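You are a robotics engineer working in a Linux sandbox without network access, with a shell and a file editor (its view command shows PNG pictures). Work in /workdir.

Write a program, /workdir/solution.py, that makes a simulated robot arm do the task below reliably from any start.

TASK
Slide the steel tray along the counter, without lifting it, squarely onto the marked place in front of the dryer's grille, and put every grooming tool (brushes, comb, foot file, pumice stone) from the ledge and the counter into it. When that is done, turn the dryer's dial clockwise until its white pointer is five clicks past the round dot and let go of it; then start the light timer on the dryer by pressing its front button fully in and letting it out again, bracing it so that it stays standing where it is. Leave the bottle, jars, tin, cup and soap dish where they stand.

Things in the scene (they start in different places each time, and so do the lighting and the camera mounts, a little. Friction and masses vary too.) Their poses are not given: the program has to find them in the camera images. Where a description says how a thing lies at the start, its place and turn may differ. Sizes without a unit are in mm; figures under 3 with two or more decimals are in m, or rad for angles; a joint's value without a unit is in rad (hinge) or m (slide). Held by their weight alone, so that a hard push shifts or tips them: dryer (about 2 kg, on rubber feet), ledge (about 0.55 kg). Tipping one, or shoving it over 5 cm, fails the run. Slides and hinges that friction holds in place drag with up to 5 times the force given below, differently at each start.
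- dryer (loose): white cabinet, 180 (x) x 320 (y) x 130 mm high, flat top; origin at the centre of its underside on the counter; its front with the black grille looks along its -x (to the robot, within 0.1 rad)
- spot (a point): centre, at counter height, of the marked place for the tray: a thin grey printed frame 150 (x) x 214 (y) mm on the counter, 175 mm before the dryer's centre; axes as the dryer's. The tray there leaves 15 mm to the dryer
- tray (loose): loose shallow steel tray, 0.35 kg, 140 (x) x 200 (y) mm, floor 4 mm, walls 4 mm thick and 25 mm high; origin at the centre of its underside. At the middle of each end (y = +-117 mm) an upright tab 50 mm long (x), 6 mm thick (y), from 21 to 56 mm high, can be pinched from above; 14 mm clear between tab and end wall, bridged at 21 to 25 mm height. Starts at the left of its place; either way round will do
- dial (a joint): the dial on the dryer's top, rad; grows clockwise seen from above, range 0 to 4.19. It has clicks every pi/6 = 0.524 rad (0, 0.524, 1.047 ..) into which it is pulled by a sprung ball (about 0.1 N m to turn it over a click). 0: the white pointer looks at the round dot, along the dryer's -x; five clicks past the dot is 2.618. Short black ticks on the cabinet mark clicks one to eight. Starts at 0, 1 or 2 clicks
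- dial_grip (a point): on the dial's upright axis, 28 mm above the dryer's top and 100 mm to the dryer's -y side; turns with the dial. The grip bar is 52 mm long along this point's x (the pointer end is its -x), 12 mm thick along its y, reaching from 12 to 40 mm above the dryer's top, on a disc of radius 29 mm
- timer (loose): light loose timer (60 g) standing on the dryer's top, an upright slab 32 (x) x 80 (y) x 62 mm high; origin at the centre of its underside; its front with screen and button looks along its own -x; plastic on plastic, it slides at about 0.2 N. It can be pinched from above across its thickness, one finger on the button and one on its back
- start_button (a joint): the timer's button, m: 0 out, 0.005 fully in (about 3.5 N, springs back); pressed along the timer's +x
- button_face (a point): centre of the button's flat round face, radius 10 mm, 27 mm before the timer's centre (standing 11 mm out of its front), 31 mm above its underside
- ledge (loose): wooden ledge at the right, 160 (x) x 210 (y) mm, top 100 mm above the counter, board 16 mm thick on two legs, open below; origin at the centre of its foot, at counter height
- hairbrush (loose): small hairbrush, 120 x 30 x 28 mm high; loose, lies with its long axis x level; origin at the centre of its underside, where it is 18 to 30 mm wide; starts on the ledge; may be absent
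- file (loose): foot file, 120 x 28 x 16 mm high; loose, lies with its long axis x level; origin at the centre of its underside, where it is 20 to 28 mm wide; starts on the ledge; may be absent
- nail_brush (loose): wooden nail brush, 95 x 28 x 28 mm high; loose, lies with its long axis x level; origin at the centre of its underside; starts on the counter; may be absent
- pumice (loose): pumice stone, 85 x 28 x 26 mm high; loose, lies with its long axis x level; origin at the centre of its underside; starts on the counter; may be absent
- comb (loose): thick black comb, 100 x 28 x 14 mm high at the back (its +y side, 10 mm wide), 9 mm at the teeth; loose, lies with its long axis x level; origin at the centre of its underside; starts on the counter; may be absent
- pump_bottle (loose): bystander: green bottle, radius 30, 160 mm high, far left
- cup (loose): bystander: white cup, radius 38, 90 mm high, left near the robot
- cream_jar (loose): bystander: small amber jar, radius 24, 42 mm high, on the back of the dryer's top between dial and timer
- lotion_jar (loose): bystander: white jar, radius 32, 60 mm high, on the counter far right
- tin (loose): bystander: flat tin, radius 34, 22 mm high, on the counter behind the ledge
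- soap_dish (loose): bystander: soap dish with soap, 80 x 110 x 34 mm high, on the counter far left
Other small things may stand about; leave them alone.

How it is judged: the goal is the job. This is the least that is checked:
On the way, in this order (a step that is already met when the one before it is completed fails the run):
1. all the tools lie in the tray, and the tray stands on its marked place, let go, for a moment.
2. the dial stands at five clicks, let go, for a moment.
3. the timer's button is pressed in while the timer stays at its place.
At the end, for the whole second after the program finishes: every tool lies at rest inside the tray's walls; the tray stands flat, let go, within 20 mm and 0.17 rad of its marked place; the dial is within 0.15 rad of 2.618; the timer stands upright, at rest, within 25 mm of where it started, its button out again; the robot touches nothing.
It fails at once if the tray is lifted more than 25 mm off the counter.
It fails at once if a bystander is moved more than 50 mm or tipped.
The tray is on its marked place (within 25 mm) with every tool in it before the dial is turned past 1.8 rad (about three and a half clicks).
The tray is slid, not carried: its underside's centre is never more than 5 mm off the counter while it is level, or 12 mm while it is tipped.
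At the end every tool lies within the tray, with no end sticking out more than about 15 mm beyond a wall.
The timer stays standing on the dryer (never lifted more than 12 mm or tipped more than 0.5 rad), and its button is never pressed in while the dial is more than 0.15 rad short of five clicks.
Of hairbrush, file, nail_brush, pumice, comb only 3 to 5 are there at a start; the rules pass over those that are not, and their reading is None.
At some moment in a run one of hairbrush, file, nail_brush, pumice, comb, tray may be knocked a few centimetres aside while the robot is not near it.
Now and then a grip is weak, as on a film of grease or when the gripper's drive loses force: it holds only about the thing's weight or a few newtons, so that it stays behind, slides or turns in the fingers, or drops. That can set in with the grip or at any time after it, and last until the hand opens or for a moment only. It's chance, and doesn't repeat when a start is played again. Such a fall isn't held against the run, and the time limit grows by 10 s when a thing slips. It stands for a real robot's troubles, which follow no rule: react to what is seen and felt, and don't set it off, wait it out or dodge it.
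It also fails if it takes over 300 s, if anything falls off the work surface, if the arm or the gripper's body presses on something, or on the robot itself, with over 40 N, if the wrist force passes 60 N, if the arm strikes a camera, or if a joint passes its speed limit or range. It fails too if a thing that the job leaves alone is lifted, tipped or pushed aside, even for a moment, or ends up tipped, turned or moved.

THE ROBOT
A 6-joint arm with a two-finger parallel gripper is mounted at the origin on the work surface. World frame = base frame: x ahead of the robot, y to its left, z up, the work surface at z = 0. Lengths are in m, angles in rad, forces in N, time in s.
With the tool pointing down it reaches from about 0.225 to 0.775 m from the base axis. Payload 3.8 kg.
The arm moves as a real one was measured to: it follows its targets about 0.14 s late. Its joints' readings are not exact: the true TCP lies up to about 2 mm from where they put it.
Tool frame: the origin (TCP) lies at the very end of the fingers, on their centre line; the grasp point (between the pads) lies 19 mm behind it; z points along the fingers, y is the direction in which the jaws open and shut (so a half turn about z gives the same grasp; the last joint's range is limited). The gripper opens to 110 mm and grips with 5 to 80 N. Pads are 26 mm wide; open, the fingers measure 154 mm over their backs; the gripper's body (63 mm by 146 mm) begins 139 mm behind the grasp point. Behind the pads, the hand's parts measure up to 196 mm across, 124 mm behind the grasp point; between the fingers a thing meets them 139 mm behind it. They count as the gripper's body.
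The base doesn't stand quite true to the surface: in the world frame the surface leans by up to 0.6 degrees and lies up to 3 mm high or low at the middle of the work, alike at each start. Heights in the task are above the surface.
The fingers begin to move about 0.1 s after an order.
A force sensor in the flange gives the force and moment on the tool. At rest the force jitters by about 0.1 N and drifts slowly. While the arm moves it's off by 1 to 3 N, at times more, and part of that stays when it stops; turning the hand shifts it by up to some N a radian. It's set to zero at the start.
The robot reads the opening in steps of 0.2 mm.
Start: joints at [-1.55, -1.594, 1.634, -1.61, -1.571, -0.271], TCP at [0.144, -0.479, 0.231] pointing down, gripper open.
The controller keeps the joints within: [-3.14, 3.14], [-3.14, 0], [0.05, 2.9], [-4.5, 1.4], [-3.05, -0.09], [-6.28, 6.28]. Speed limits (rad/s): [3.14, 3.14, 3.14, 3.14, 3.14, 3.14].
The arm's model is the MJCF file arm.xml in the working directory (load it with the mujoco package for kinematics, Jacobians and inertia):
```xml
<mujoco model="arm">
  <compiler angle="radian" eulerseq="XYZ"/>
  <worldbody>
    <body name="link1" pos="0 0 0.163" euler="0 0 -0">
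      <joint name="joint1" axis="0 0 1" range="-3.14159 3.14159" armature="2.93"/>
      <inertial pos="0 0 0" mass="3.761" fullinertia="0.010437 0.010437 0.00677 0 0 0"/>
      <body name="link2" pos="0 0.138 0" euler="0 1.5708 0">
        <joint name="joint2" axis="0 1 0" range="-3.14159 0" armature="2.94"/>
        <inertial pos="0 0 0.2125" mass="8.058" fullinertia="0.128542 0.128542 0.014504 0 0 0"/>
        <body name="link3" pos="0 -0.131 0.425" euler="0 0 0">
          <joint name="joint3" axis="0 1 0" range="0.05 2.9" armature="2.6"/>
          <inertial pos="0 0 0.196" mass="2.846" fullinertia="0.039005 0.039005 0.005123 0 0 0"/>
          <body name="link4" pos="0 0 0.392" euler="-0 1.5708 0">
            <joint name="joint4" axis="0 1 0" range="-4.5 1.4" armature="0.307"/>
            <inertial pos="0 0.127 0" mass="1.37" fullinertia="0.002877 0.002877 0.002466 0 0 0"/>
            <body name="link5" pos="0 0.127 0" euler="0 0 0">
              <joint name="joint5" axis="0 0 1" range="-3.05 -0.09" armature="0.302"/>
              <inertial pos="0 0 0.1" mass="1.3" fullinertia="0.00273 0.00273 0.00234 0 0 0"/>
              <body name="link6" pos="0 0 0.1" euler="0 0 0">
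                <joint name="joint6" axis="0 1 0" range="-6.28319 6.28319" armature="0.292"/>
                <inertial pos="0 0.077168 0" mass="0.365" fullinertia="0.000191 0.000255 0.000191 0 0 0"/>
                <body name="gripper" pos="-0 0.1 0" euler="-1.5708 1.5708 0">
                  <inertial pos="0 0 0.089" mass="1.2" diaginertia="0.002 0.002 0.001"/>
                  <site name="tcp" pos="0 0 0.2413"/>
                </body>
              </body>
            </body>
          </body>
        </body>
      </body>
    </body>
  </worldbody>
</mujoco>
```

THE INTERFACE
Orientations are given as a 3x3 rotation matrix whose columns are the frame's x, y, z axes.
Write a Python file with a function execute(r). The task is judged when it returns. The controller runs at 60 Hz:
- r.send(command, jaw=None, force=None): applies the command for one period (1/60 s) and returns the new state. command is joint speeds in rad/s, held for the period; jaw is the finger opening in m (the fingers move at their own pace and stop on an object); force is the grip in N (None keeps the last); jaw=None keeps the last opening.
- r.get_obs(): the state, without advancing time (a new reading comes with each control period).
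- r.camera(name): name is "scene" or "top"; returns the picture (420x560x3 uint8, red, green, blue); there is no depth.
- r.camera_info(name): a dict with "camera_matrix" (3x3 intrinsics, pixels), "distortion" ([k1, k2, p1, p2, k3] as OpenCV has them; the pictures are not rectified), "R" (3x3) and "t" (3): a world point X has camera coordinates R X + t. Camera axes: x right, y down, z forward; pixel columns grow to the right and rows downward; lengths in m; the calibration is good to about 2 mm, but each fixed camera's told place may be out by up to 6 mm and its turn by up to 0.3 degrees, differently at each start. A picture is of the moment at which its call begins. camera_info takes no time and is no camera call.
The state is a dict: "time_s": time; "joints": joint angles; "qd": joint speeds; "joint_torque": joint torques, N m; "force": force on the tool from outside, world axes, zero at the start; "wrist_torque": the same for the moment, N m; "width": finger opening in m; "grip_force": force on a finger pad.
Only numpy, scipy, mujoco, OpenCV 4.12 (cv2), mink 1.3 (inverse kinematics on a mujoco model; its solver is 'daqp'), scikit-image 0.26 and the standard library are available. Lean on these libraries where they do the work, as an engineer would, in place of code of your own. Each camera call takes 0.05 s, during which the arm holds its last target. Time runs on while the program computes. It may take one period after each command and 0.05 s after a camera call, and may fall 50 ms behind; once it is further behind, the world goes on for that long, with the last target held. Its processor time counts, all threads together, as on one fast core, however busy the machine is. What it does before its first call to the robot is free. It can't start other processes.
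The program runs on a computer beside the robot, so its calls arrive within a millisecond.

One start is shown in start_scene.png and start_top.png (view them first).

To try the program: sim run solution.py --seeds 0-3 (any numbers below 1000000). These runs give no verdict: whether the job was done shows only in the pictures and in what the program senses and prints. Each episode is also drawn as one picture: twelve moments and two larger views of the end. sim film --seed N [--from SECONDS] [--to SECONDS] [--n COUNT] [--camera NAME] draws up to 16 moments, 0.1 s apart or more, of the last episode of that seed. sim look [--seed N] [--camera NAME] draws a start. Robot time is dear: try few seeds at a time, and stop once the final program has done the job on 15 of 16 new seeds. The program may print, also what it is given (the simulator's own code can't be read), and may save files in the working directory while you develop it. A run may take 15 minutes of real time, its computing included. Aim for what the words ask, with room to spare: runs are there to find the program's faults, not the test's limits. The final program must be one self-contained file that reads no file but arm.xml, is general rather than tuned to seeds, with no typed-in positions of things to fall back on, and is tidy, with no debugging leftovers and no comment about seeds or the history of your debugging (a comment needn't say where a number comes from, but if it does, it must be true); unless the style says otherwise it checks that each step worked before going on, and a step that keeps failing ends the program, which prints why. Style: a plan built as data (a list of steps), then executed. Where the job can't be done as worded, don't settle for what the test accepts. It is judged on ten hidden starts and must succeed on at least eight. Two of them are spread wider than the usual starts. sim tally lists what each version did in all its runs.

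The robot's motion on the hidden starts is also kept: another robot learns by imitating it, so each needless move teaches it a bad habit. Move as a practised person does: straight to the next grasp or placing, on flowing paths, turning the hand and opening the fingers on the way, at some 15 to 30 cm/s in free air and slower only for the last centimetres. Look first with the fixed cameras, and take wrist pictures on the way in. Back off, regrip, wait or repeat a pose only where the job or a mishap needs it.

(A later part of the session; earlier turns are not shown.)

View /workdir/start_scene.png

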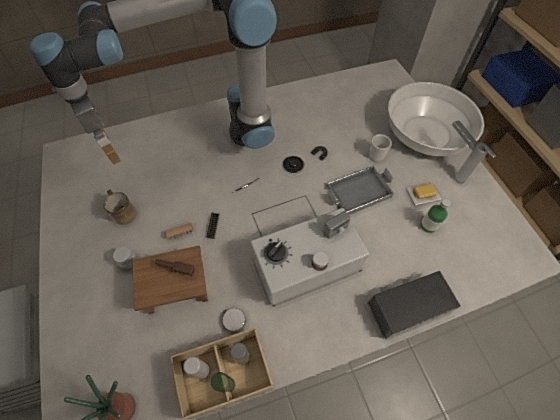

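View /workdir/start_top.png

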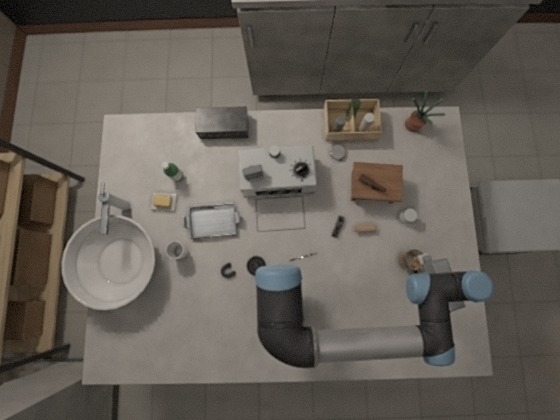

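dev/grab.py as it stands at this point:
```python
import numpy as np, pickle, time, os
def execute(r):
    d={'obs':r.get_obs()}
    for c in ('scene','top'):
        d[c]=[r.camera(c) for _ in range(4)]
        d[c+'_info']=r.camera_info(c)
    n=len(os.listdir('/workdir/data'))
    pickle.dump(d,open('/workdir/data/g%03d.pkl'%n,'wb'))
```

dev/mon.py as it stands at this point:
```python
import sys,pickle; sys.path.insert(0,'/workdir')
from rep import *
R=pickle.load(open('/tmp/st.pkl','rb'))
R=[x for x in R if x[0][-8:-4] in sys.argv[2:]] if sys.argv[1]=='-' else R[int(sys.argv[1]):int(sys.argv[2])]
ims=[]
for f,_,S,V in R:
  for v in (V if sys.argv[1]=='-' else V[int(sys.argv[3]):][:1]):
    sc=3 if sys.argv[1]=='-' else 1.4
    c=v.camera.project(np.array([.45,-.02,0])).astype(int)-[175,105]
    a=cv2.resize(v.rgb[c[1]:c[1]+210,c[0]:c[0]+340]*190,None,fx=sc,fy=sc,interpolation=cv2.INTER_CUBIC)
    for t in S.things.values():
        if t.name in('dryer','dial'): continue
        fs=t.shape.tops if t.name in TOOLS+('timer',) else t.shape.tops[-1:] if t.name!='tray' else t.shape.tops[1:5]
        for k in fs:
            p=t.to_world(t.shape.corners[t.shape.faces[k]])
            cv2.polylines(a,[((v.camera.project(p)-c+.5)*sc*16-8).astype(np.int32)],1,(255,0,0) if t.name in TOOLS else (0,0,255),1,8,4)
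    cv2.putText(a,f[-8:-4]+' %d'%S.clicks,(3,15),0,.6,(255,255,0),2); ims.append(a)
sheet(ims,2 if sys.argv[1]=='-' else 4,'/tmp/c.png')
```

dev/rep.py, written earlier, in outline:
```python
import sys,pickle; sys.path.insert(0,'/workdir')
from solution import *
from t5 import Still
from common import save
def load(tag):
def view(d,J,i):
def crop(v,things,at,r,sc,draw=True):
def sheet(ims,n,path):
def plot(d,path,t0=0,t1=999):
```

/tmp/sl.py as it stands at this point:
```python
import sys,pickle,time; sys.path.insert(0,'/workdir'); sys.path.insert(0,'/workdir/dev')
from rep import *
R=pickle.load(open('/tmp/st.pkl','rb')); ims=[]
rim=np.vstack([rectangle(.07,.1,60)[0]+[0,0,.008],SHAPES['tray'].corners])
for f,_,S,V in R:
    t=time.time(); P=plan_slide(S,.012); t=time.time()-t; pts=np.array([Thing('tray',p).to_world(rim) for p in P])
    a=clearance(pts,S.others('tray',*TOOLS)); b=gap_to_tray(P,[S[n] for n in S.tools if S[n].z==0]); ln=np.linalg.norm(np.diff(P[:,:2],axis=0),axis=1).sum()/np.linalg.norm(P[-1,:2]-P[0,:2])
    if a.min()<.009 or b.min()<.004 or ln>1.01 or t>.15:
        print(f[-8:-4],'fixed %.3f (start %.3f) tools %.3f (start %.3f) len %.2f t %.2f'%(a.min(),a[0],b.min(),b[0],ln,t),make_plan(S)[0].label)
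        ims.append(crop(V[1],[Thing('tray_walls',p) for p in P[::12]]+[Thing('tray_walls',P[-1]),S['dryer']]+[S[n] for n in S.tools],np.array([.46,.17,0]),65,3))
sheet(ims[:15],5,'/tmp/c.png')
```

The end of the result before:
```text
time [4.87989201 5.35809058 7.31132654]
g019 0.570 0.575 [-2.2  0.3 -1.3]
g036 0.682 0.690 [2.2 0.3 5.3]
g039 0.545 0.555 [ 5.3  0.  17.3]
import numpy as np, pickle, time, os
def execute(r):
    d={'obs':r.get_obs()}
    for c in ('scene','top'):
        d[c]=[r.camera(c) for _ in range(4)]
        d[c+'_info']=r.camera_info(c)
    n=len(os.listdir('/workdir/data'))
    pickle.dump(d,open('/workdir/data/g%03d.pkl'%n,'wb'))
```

```bash
cd /workdir && export OPENBLAS_NUM_THREADS=1 OMP_NUM_THREADS=1 PYTHONUNBUFFERED=1 && python dev/st3.py; python - <<'E'
import sys,pickle; sys.path.insert(0,'dev'); sys.path.insert(0,'.')
from st2 import T
T['g055']['pumice']=T['g055'].pop('comb')
for x in pickle.load(open('dev/st1.pkl','rb')): T[x[0][-8:-4]]={n:0 for n in x[2].tools}
T['g088']['hairbrush']=0; T['g107']['pumice']=0
n=0
for x in pickle.load(open('/tmp/st.pkl','rb')):
    t=x[0][-8:-4]
    if t in T:
        n+=1
        if set(T[t])!=set(x[2].tools): print(t,set(T[t]),x[2].tools)
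print(n,'checked against the hand-verified tool lists')
E
```

```text
g036 pumice differs 0.030 1.16 [ 0.4  -0.24  0.52] [ 0.4  -0.27  2.5 ]
g065 tray differs 0.006 0.00 [0.39 0.2  3.09] [0.39 0.2  3.1 ]
9017 tray differs 0.334 0.09 [ 0.74  0.3  -0.02] [0.44 0.15 0.08]
4818 lotion_jar differs 0.207 0.00 [ 0.39 -0.34  0.  ] [ 0.5  -0.51  0.  ]
5740 pumice differs 0.016 0.05 [ 0.38 -0.17 -0.07] [ 0.39 -0.18 -0.12]
time [4.87009583 5.44350048 6.97142691]
112 checked against the hand-verified tool lists
```

```bash
cd /workdir && export OPENBLAS_NUM_THREADS=1 OMP_NUM_THREADS=1 PYTHONUNBUFFERED=1 && cp /tmp/st.pkl dev/st4.pkl && cat > dev/grab.py <<'E'
import pickle
def execute(r):
    d={'obs':r.get_obs()}
    for c in ('scene','top'):
        d[c]=[r.camera(c) for _ in range(2)]
        d[c+'_info']=r.camera_info(c)
    pickle.dump(d,open('/workdir/data/gn%03d.pkl'%(int(abs(d['top_info']['t'][0])*1e7)%1000),'wb'))
E
sim run dev/grab.py --seeds 300-359 2>&1 | tail -4; ls data/gn* | wc -l; python dev/st3.py $(ls data/gn* | sed 's/.*g\(n...\).pkl/\1/'); python dev/mon.py 0 20 1; cp /tmp/c.png /tmp/c1.png; python dev/mon.py 20 40 1; cp /tmp/c.png /tmp/c2.png; python dev/mon.py 40 60 1
```

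View /tmp/c1.png

View /tmp/c2.png

View /tmp/c.png

```text
  peaks (forces smoothed over 0.04 s; joint_speed as a share of its limit): {'wrist_N': 0.03, 'joint_speed': 0.0}
seed 359: ran (1.5 s)
  peaks (forces smoothed over 0.04 s; joint_speed as a share of its limit): {'wrist_N': 0.03, 'joint_speed': 0.0}
60 run
59
time [5.09503339 5.57237862 6.35167961]
```

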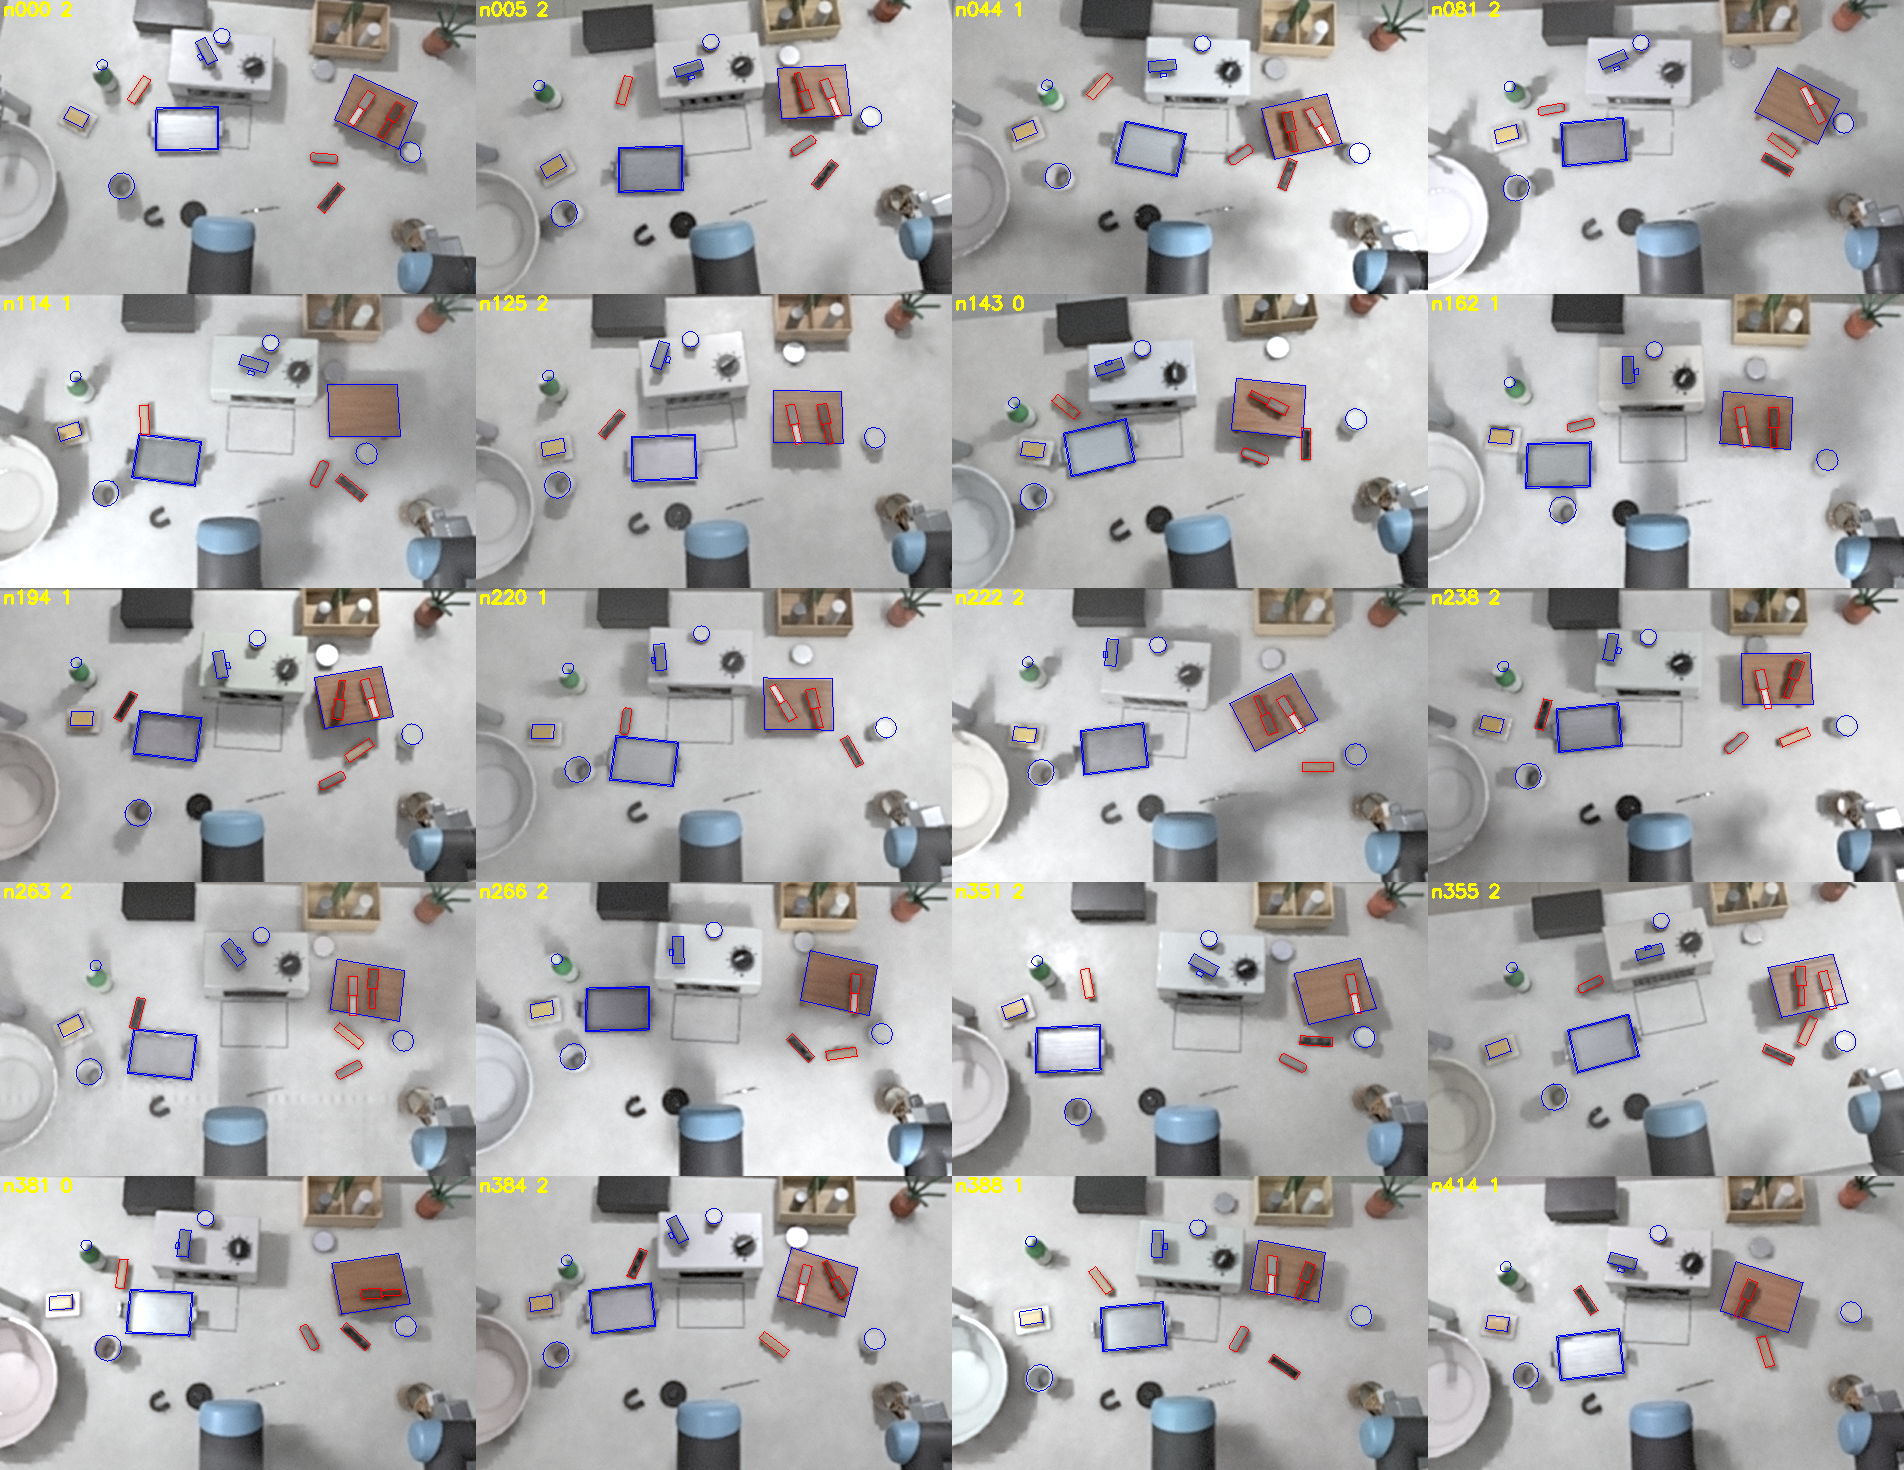

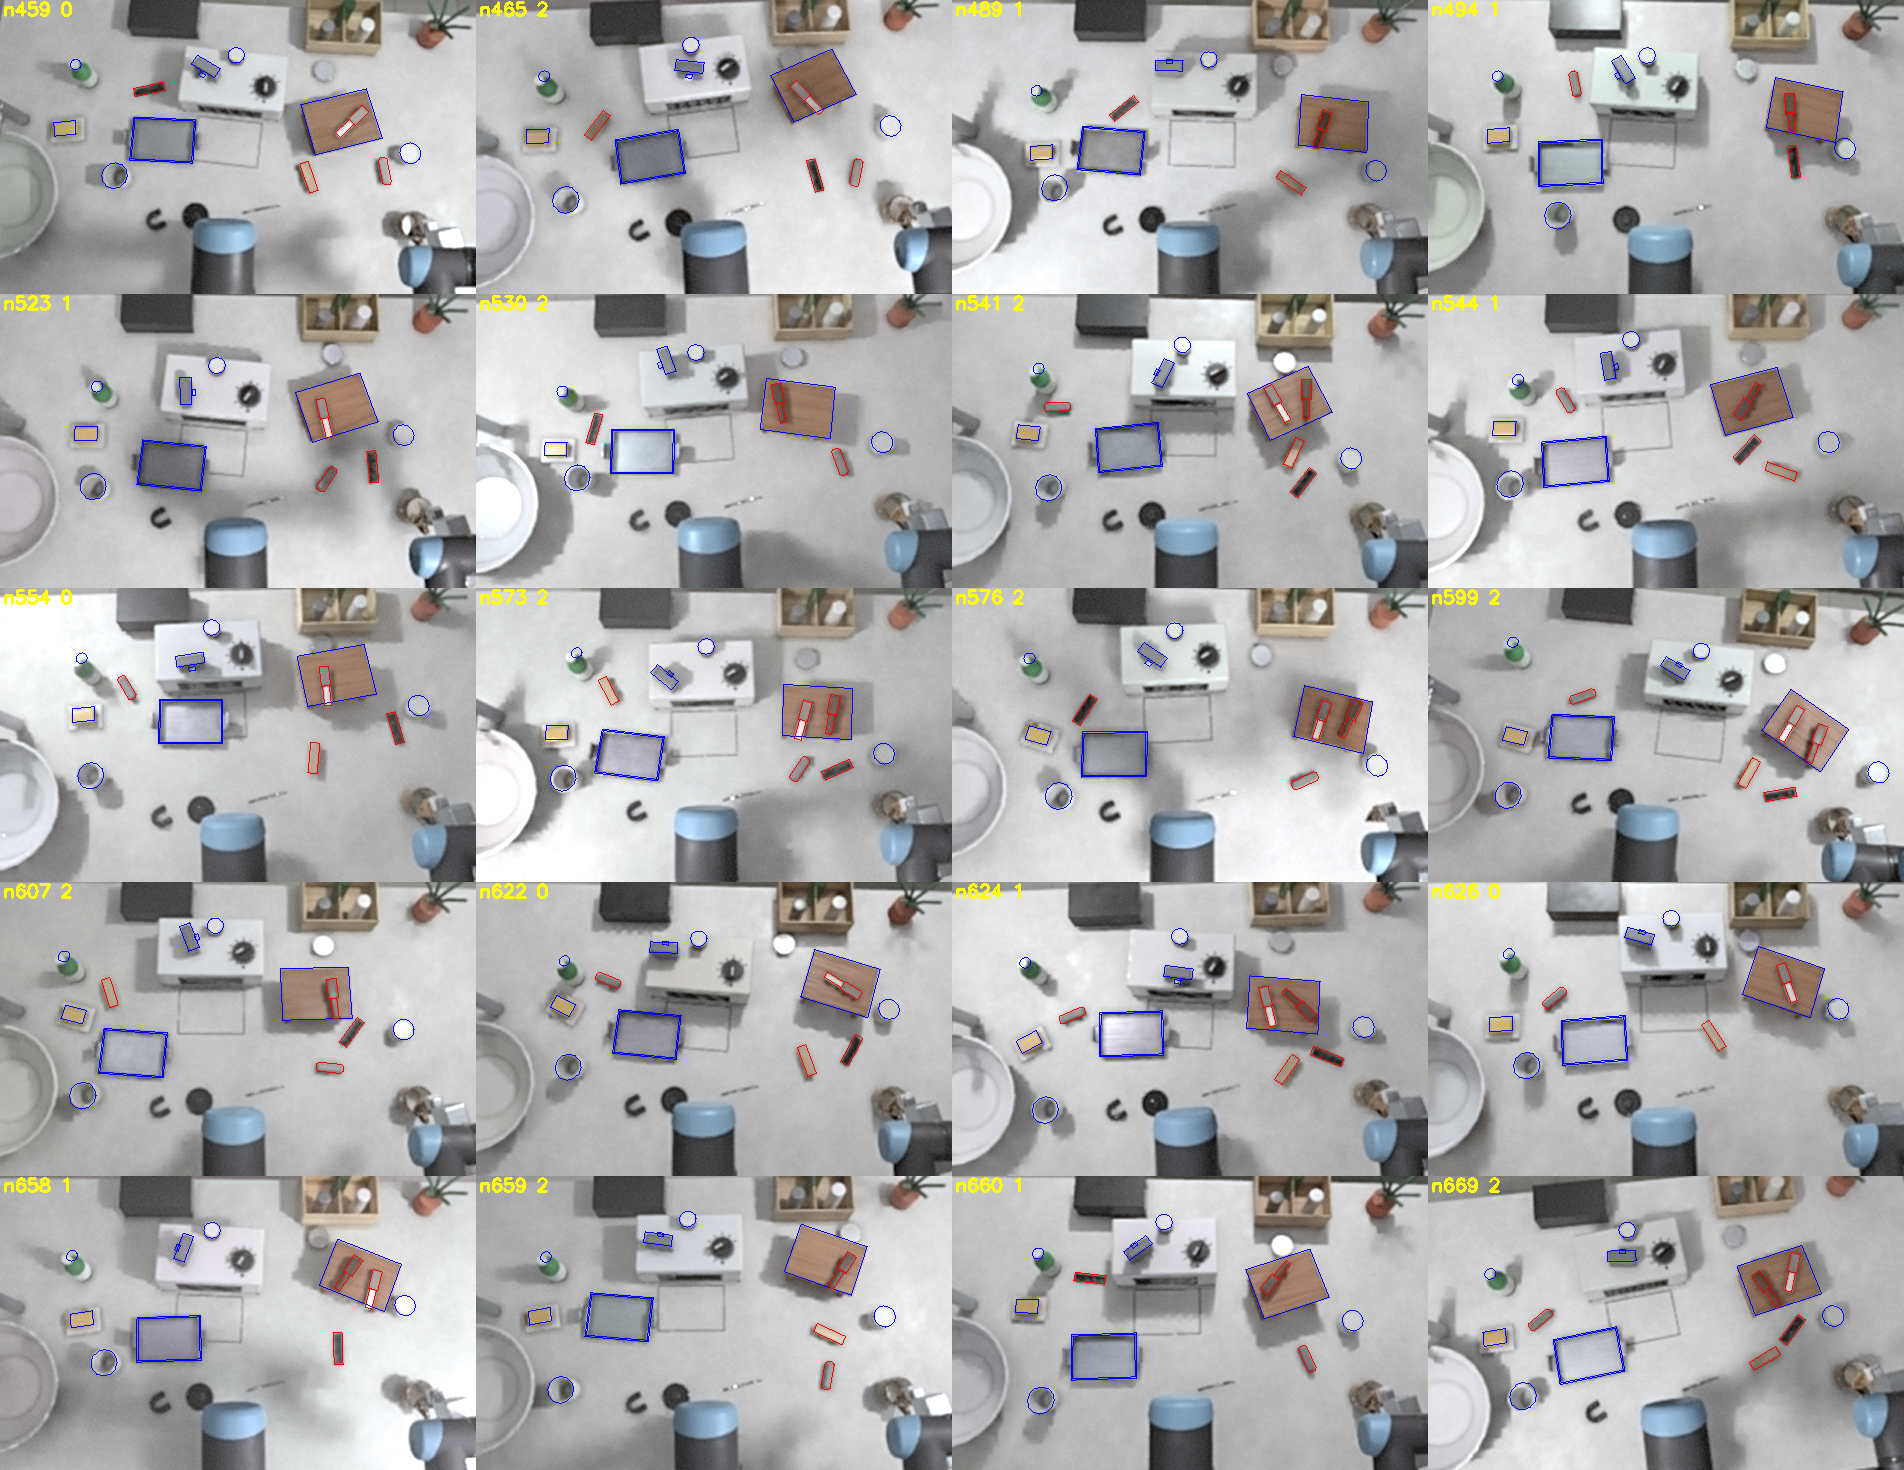

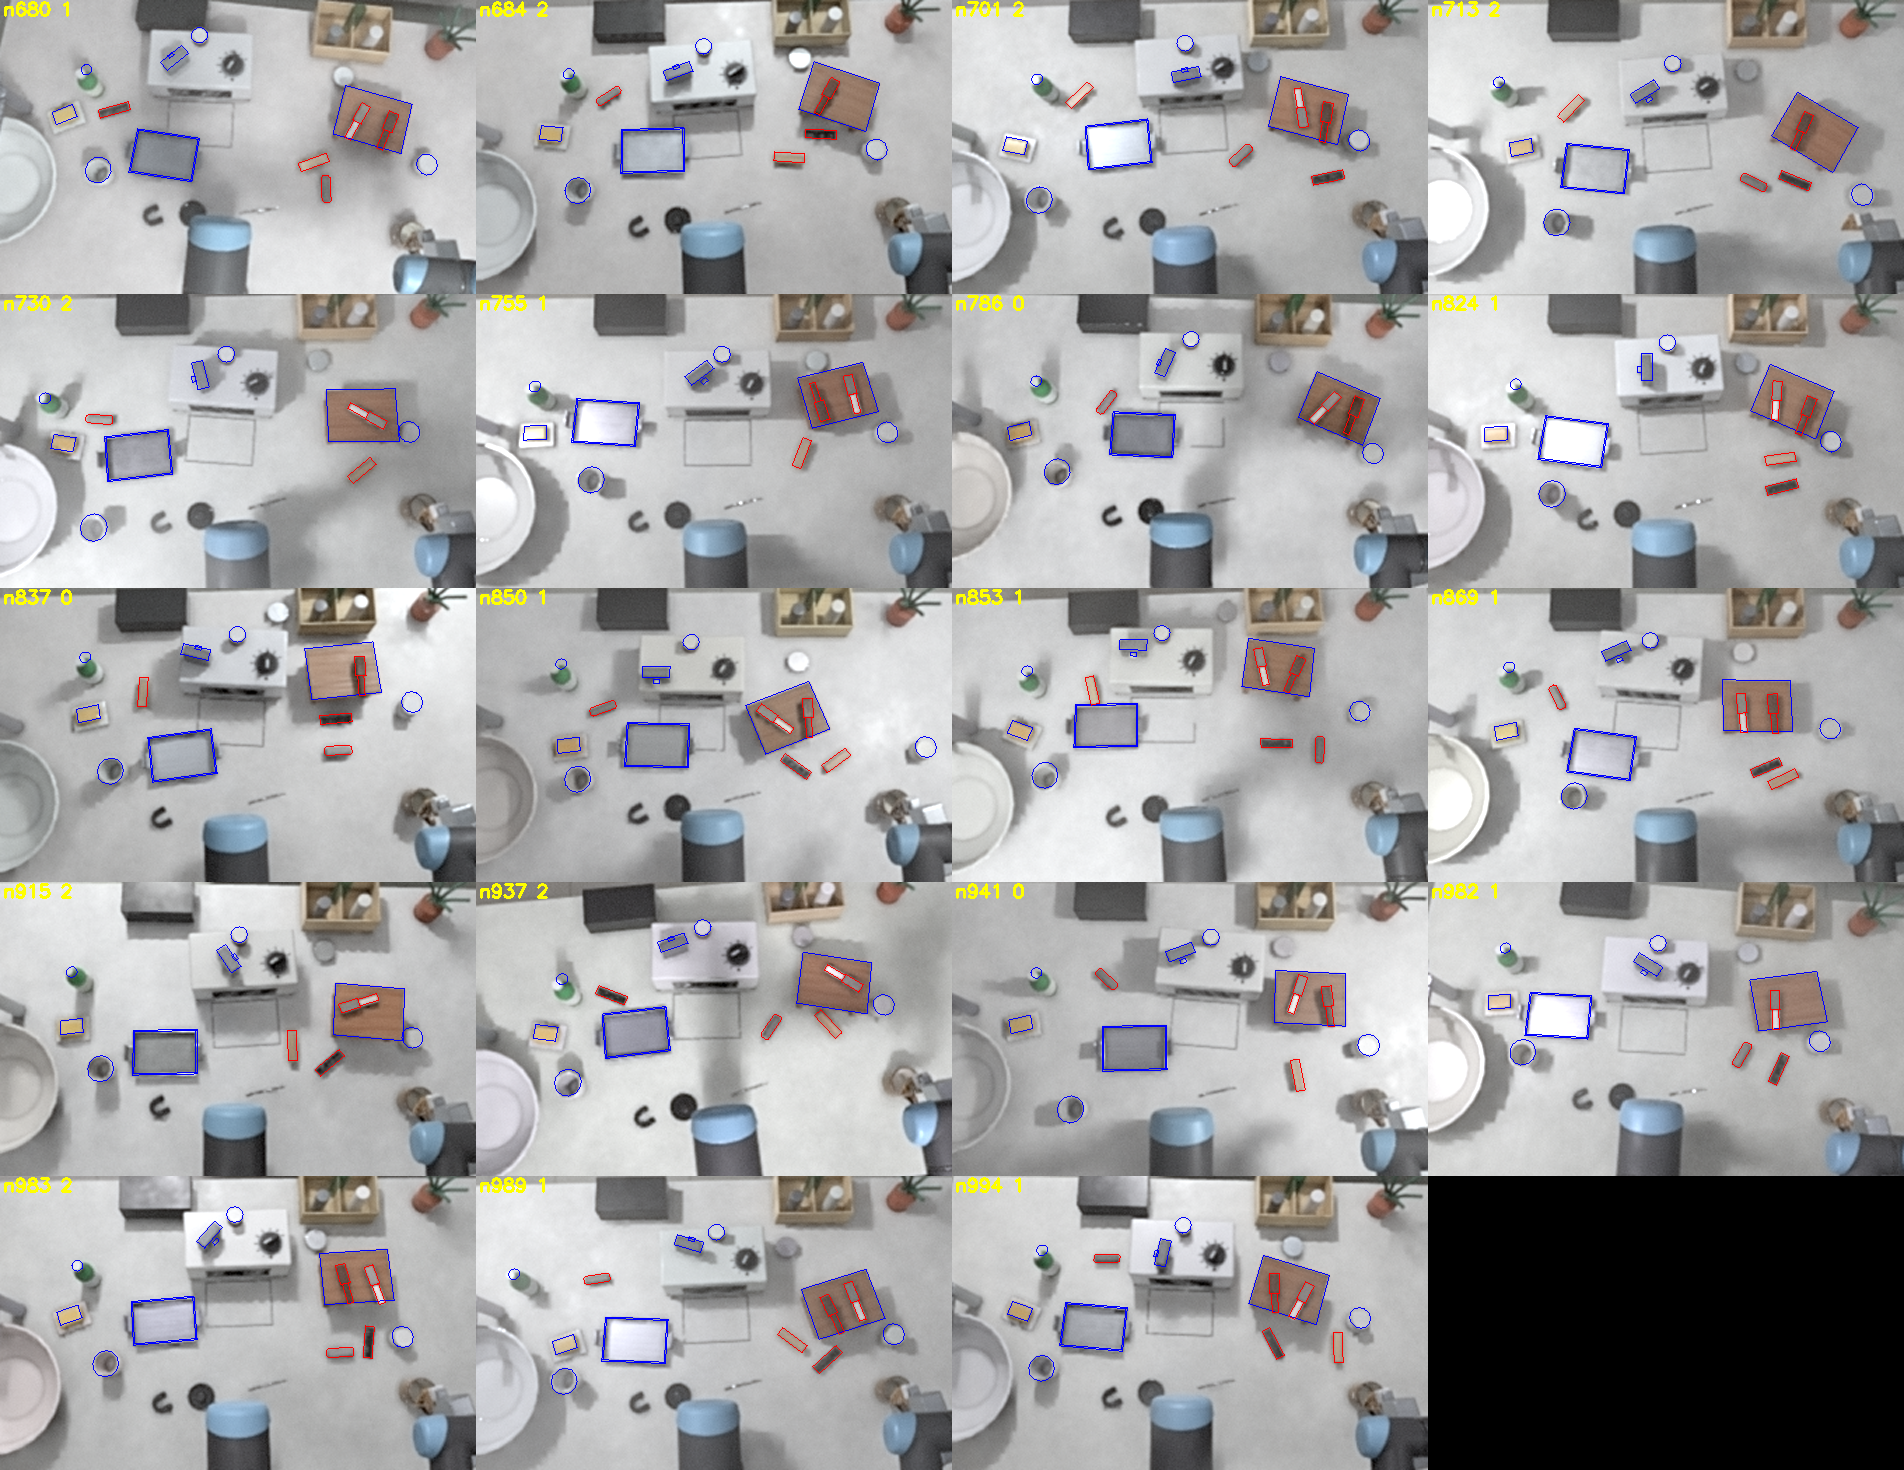

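```bash
cd /workdir && export OPENBLAS_NUM_THREADS=1 OMP_NUM_THREADS=1 PYTHONUNBUFFERED=1 && cp /tmp/st.pkl dev/st5.pkl; python dev/mon.py - n114 n554 n853; cp /tmp/c.png /tmp/c1.png; python dev/dry.py 'data/gn*.pkl' | cut -c1-90 | awk '!/^n/ || $13<0.006 || $14<0.004 || $5>2.2'; python dev/dry.py 'data/r[94][08]1[78].pkl'; cat > dev/sl.py <<'E'
import sys,pickle; sys.path.insert(0,'/workdir')
from rep import *
for fn in('dev/st4.pkl','dev/st5.pkl'):
  for f,_,S,V in pickle.load(open(fn,'rb')):
    P=plan_slide(S,SLIDE_MARGIN); fixed=[t for t in S.others('tray') if t.z==0 and t.name not in TOOLS]
    g=gap_to_tray(P,fixed); gl=min([gap_to_tray(P,[S[n]]).min() for n in S.tools if S[n].z==0])
    pl=[s.label.split()[2] for s in make_plan(S)]; first=pl[:pl.index('tray')]
    rooms={n:plan_grasp(S[n],S.others(n,'tray') if n not in first else S.others(n),3).room for n in S.tools}
    if g.min()<.008 or gl<.003 or min(rooms.values())<.001: print(f[-8:-4],'gap start %.3f min %.3f loose %.3f'%(g[0],g.min(),gl),first,{k:round(v,4) for k,v in rooms.items() if v<.001})
E
python dev/sl.py
```

View /tmp/c1.png

```text
n541 T 41.8 vmax 1.48 q6 -1.2..2.3 q3min 1.31 ikerr 0.0001 room 0.005 0.006 zmax 0.23 gaps
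n680 T 44.1 vmax 1.54 q6 -1.1..2.4 q3min 1.07 ikerr 0.0000 room 0.005 0.030 zmax 0.23 gaps
4818 T 31.7 vmax 1.43 q6 -2.0..2.3 q3min 1.17 ikerr 0.0000 room 0.030 0.026 zmax 0.23 gaps [(8.1, 0.05), (18.9, 0.06), (19.0, 0.07), (23.5, 0.05), (29.9, 0.05)]
9017 T 29.7 vmax 1.50 q6 -0.4..2.4 q3min 1.06 ikerr 0.0000 room 0.005 0.025 zmax 0.23 gaps [(11.3, 0.07), (16.6, 0.07), (16.7, 0.07), (21.3, 0.07), (27.7, 0.07)]
g033 gap start -0.000 min -0.000 loose 0.038 [] {}
g061 gap start 0.041 min 0.013 loose 0.001 [] {}
g069 gap start 0.040 min 0.013 loose 0.002 [] {}
g077 gap start 0.043 min 0.013 loose -0.003 ['comb'] {}
g098 gap start 0.019 min 0.013 loose -0.001 [] {}
n114 gap start 0.033 min 0.013 loose -0.009 ['nail_brush'] {}
n263 gap start 0.051 min 0.013 loose -0.001 [] {}
n626 gap start 0.044 min 0.013 loose -0.010 ['nail_brush'] {}
n684 gap start 0.058 min 0.013 loose 0.104 [] {'comb': np.float64(0.0008)}
n853 gap start 0.039 min 0.013 loose -0.004 ['nail_brush'] {}
```

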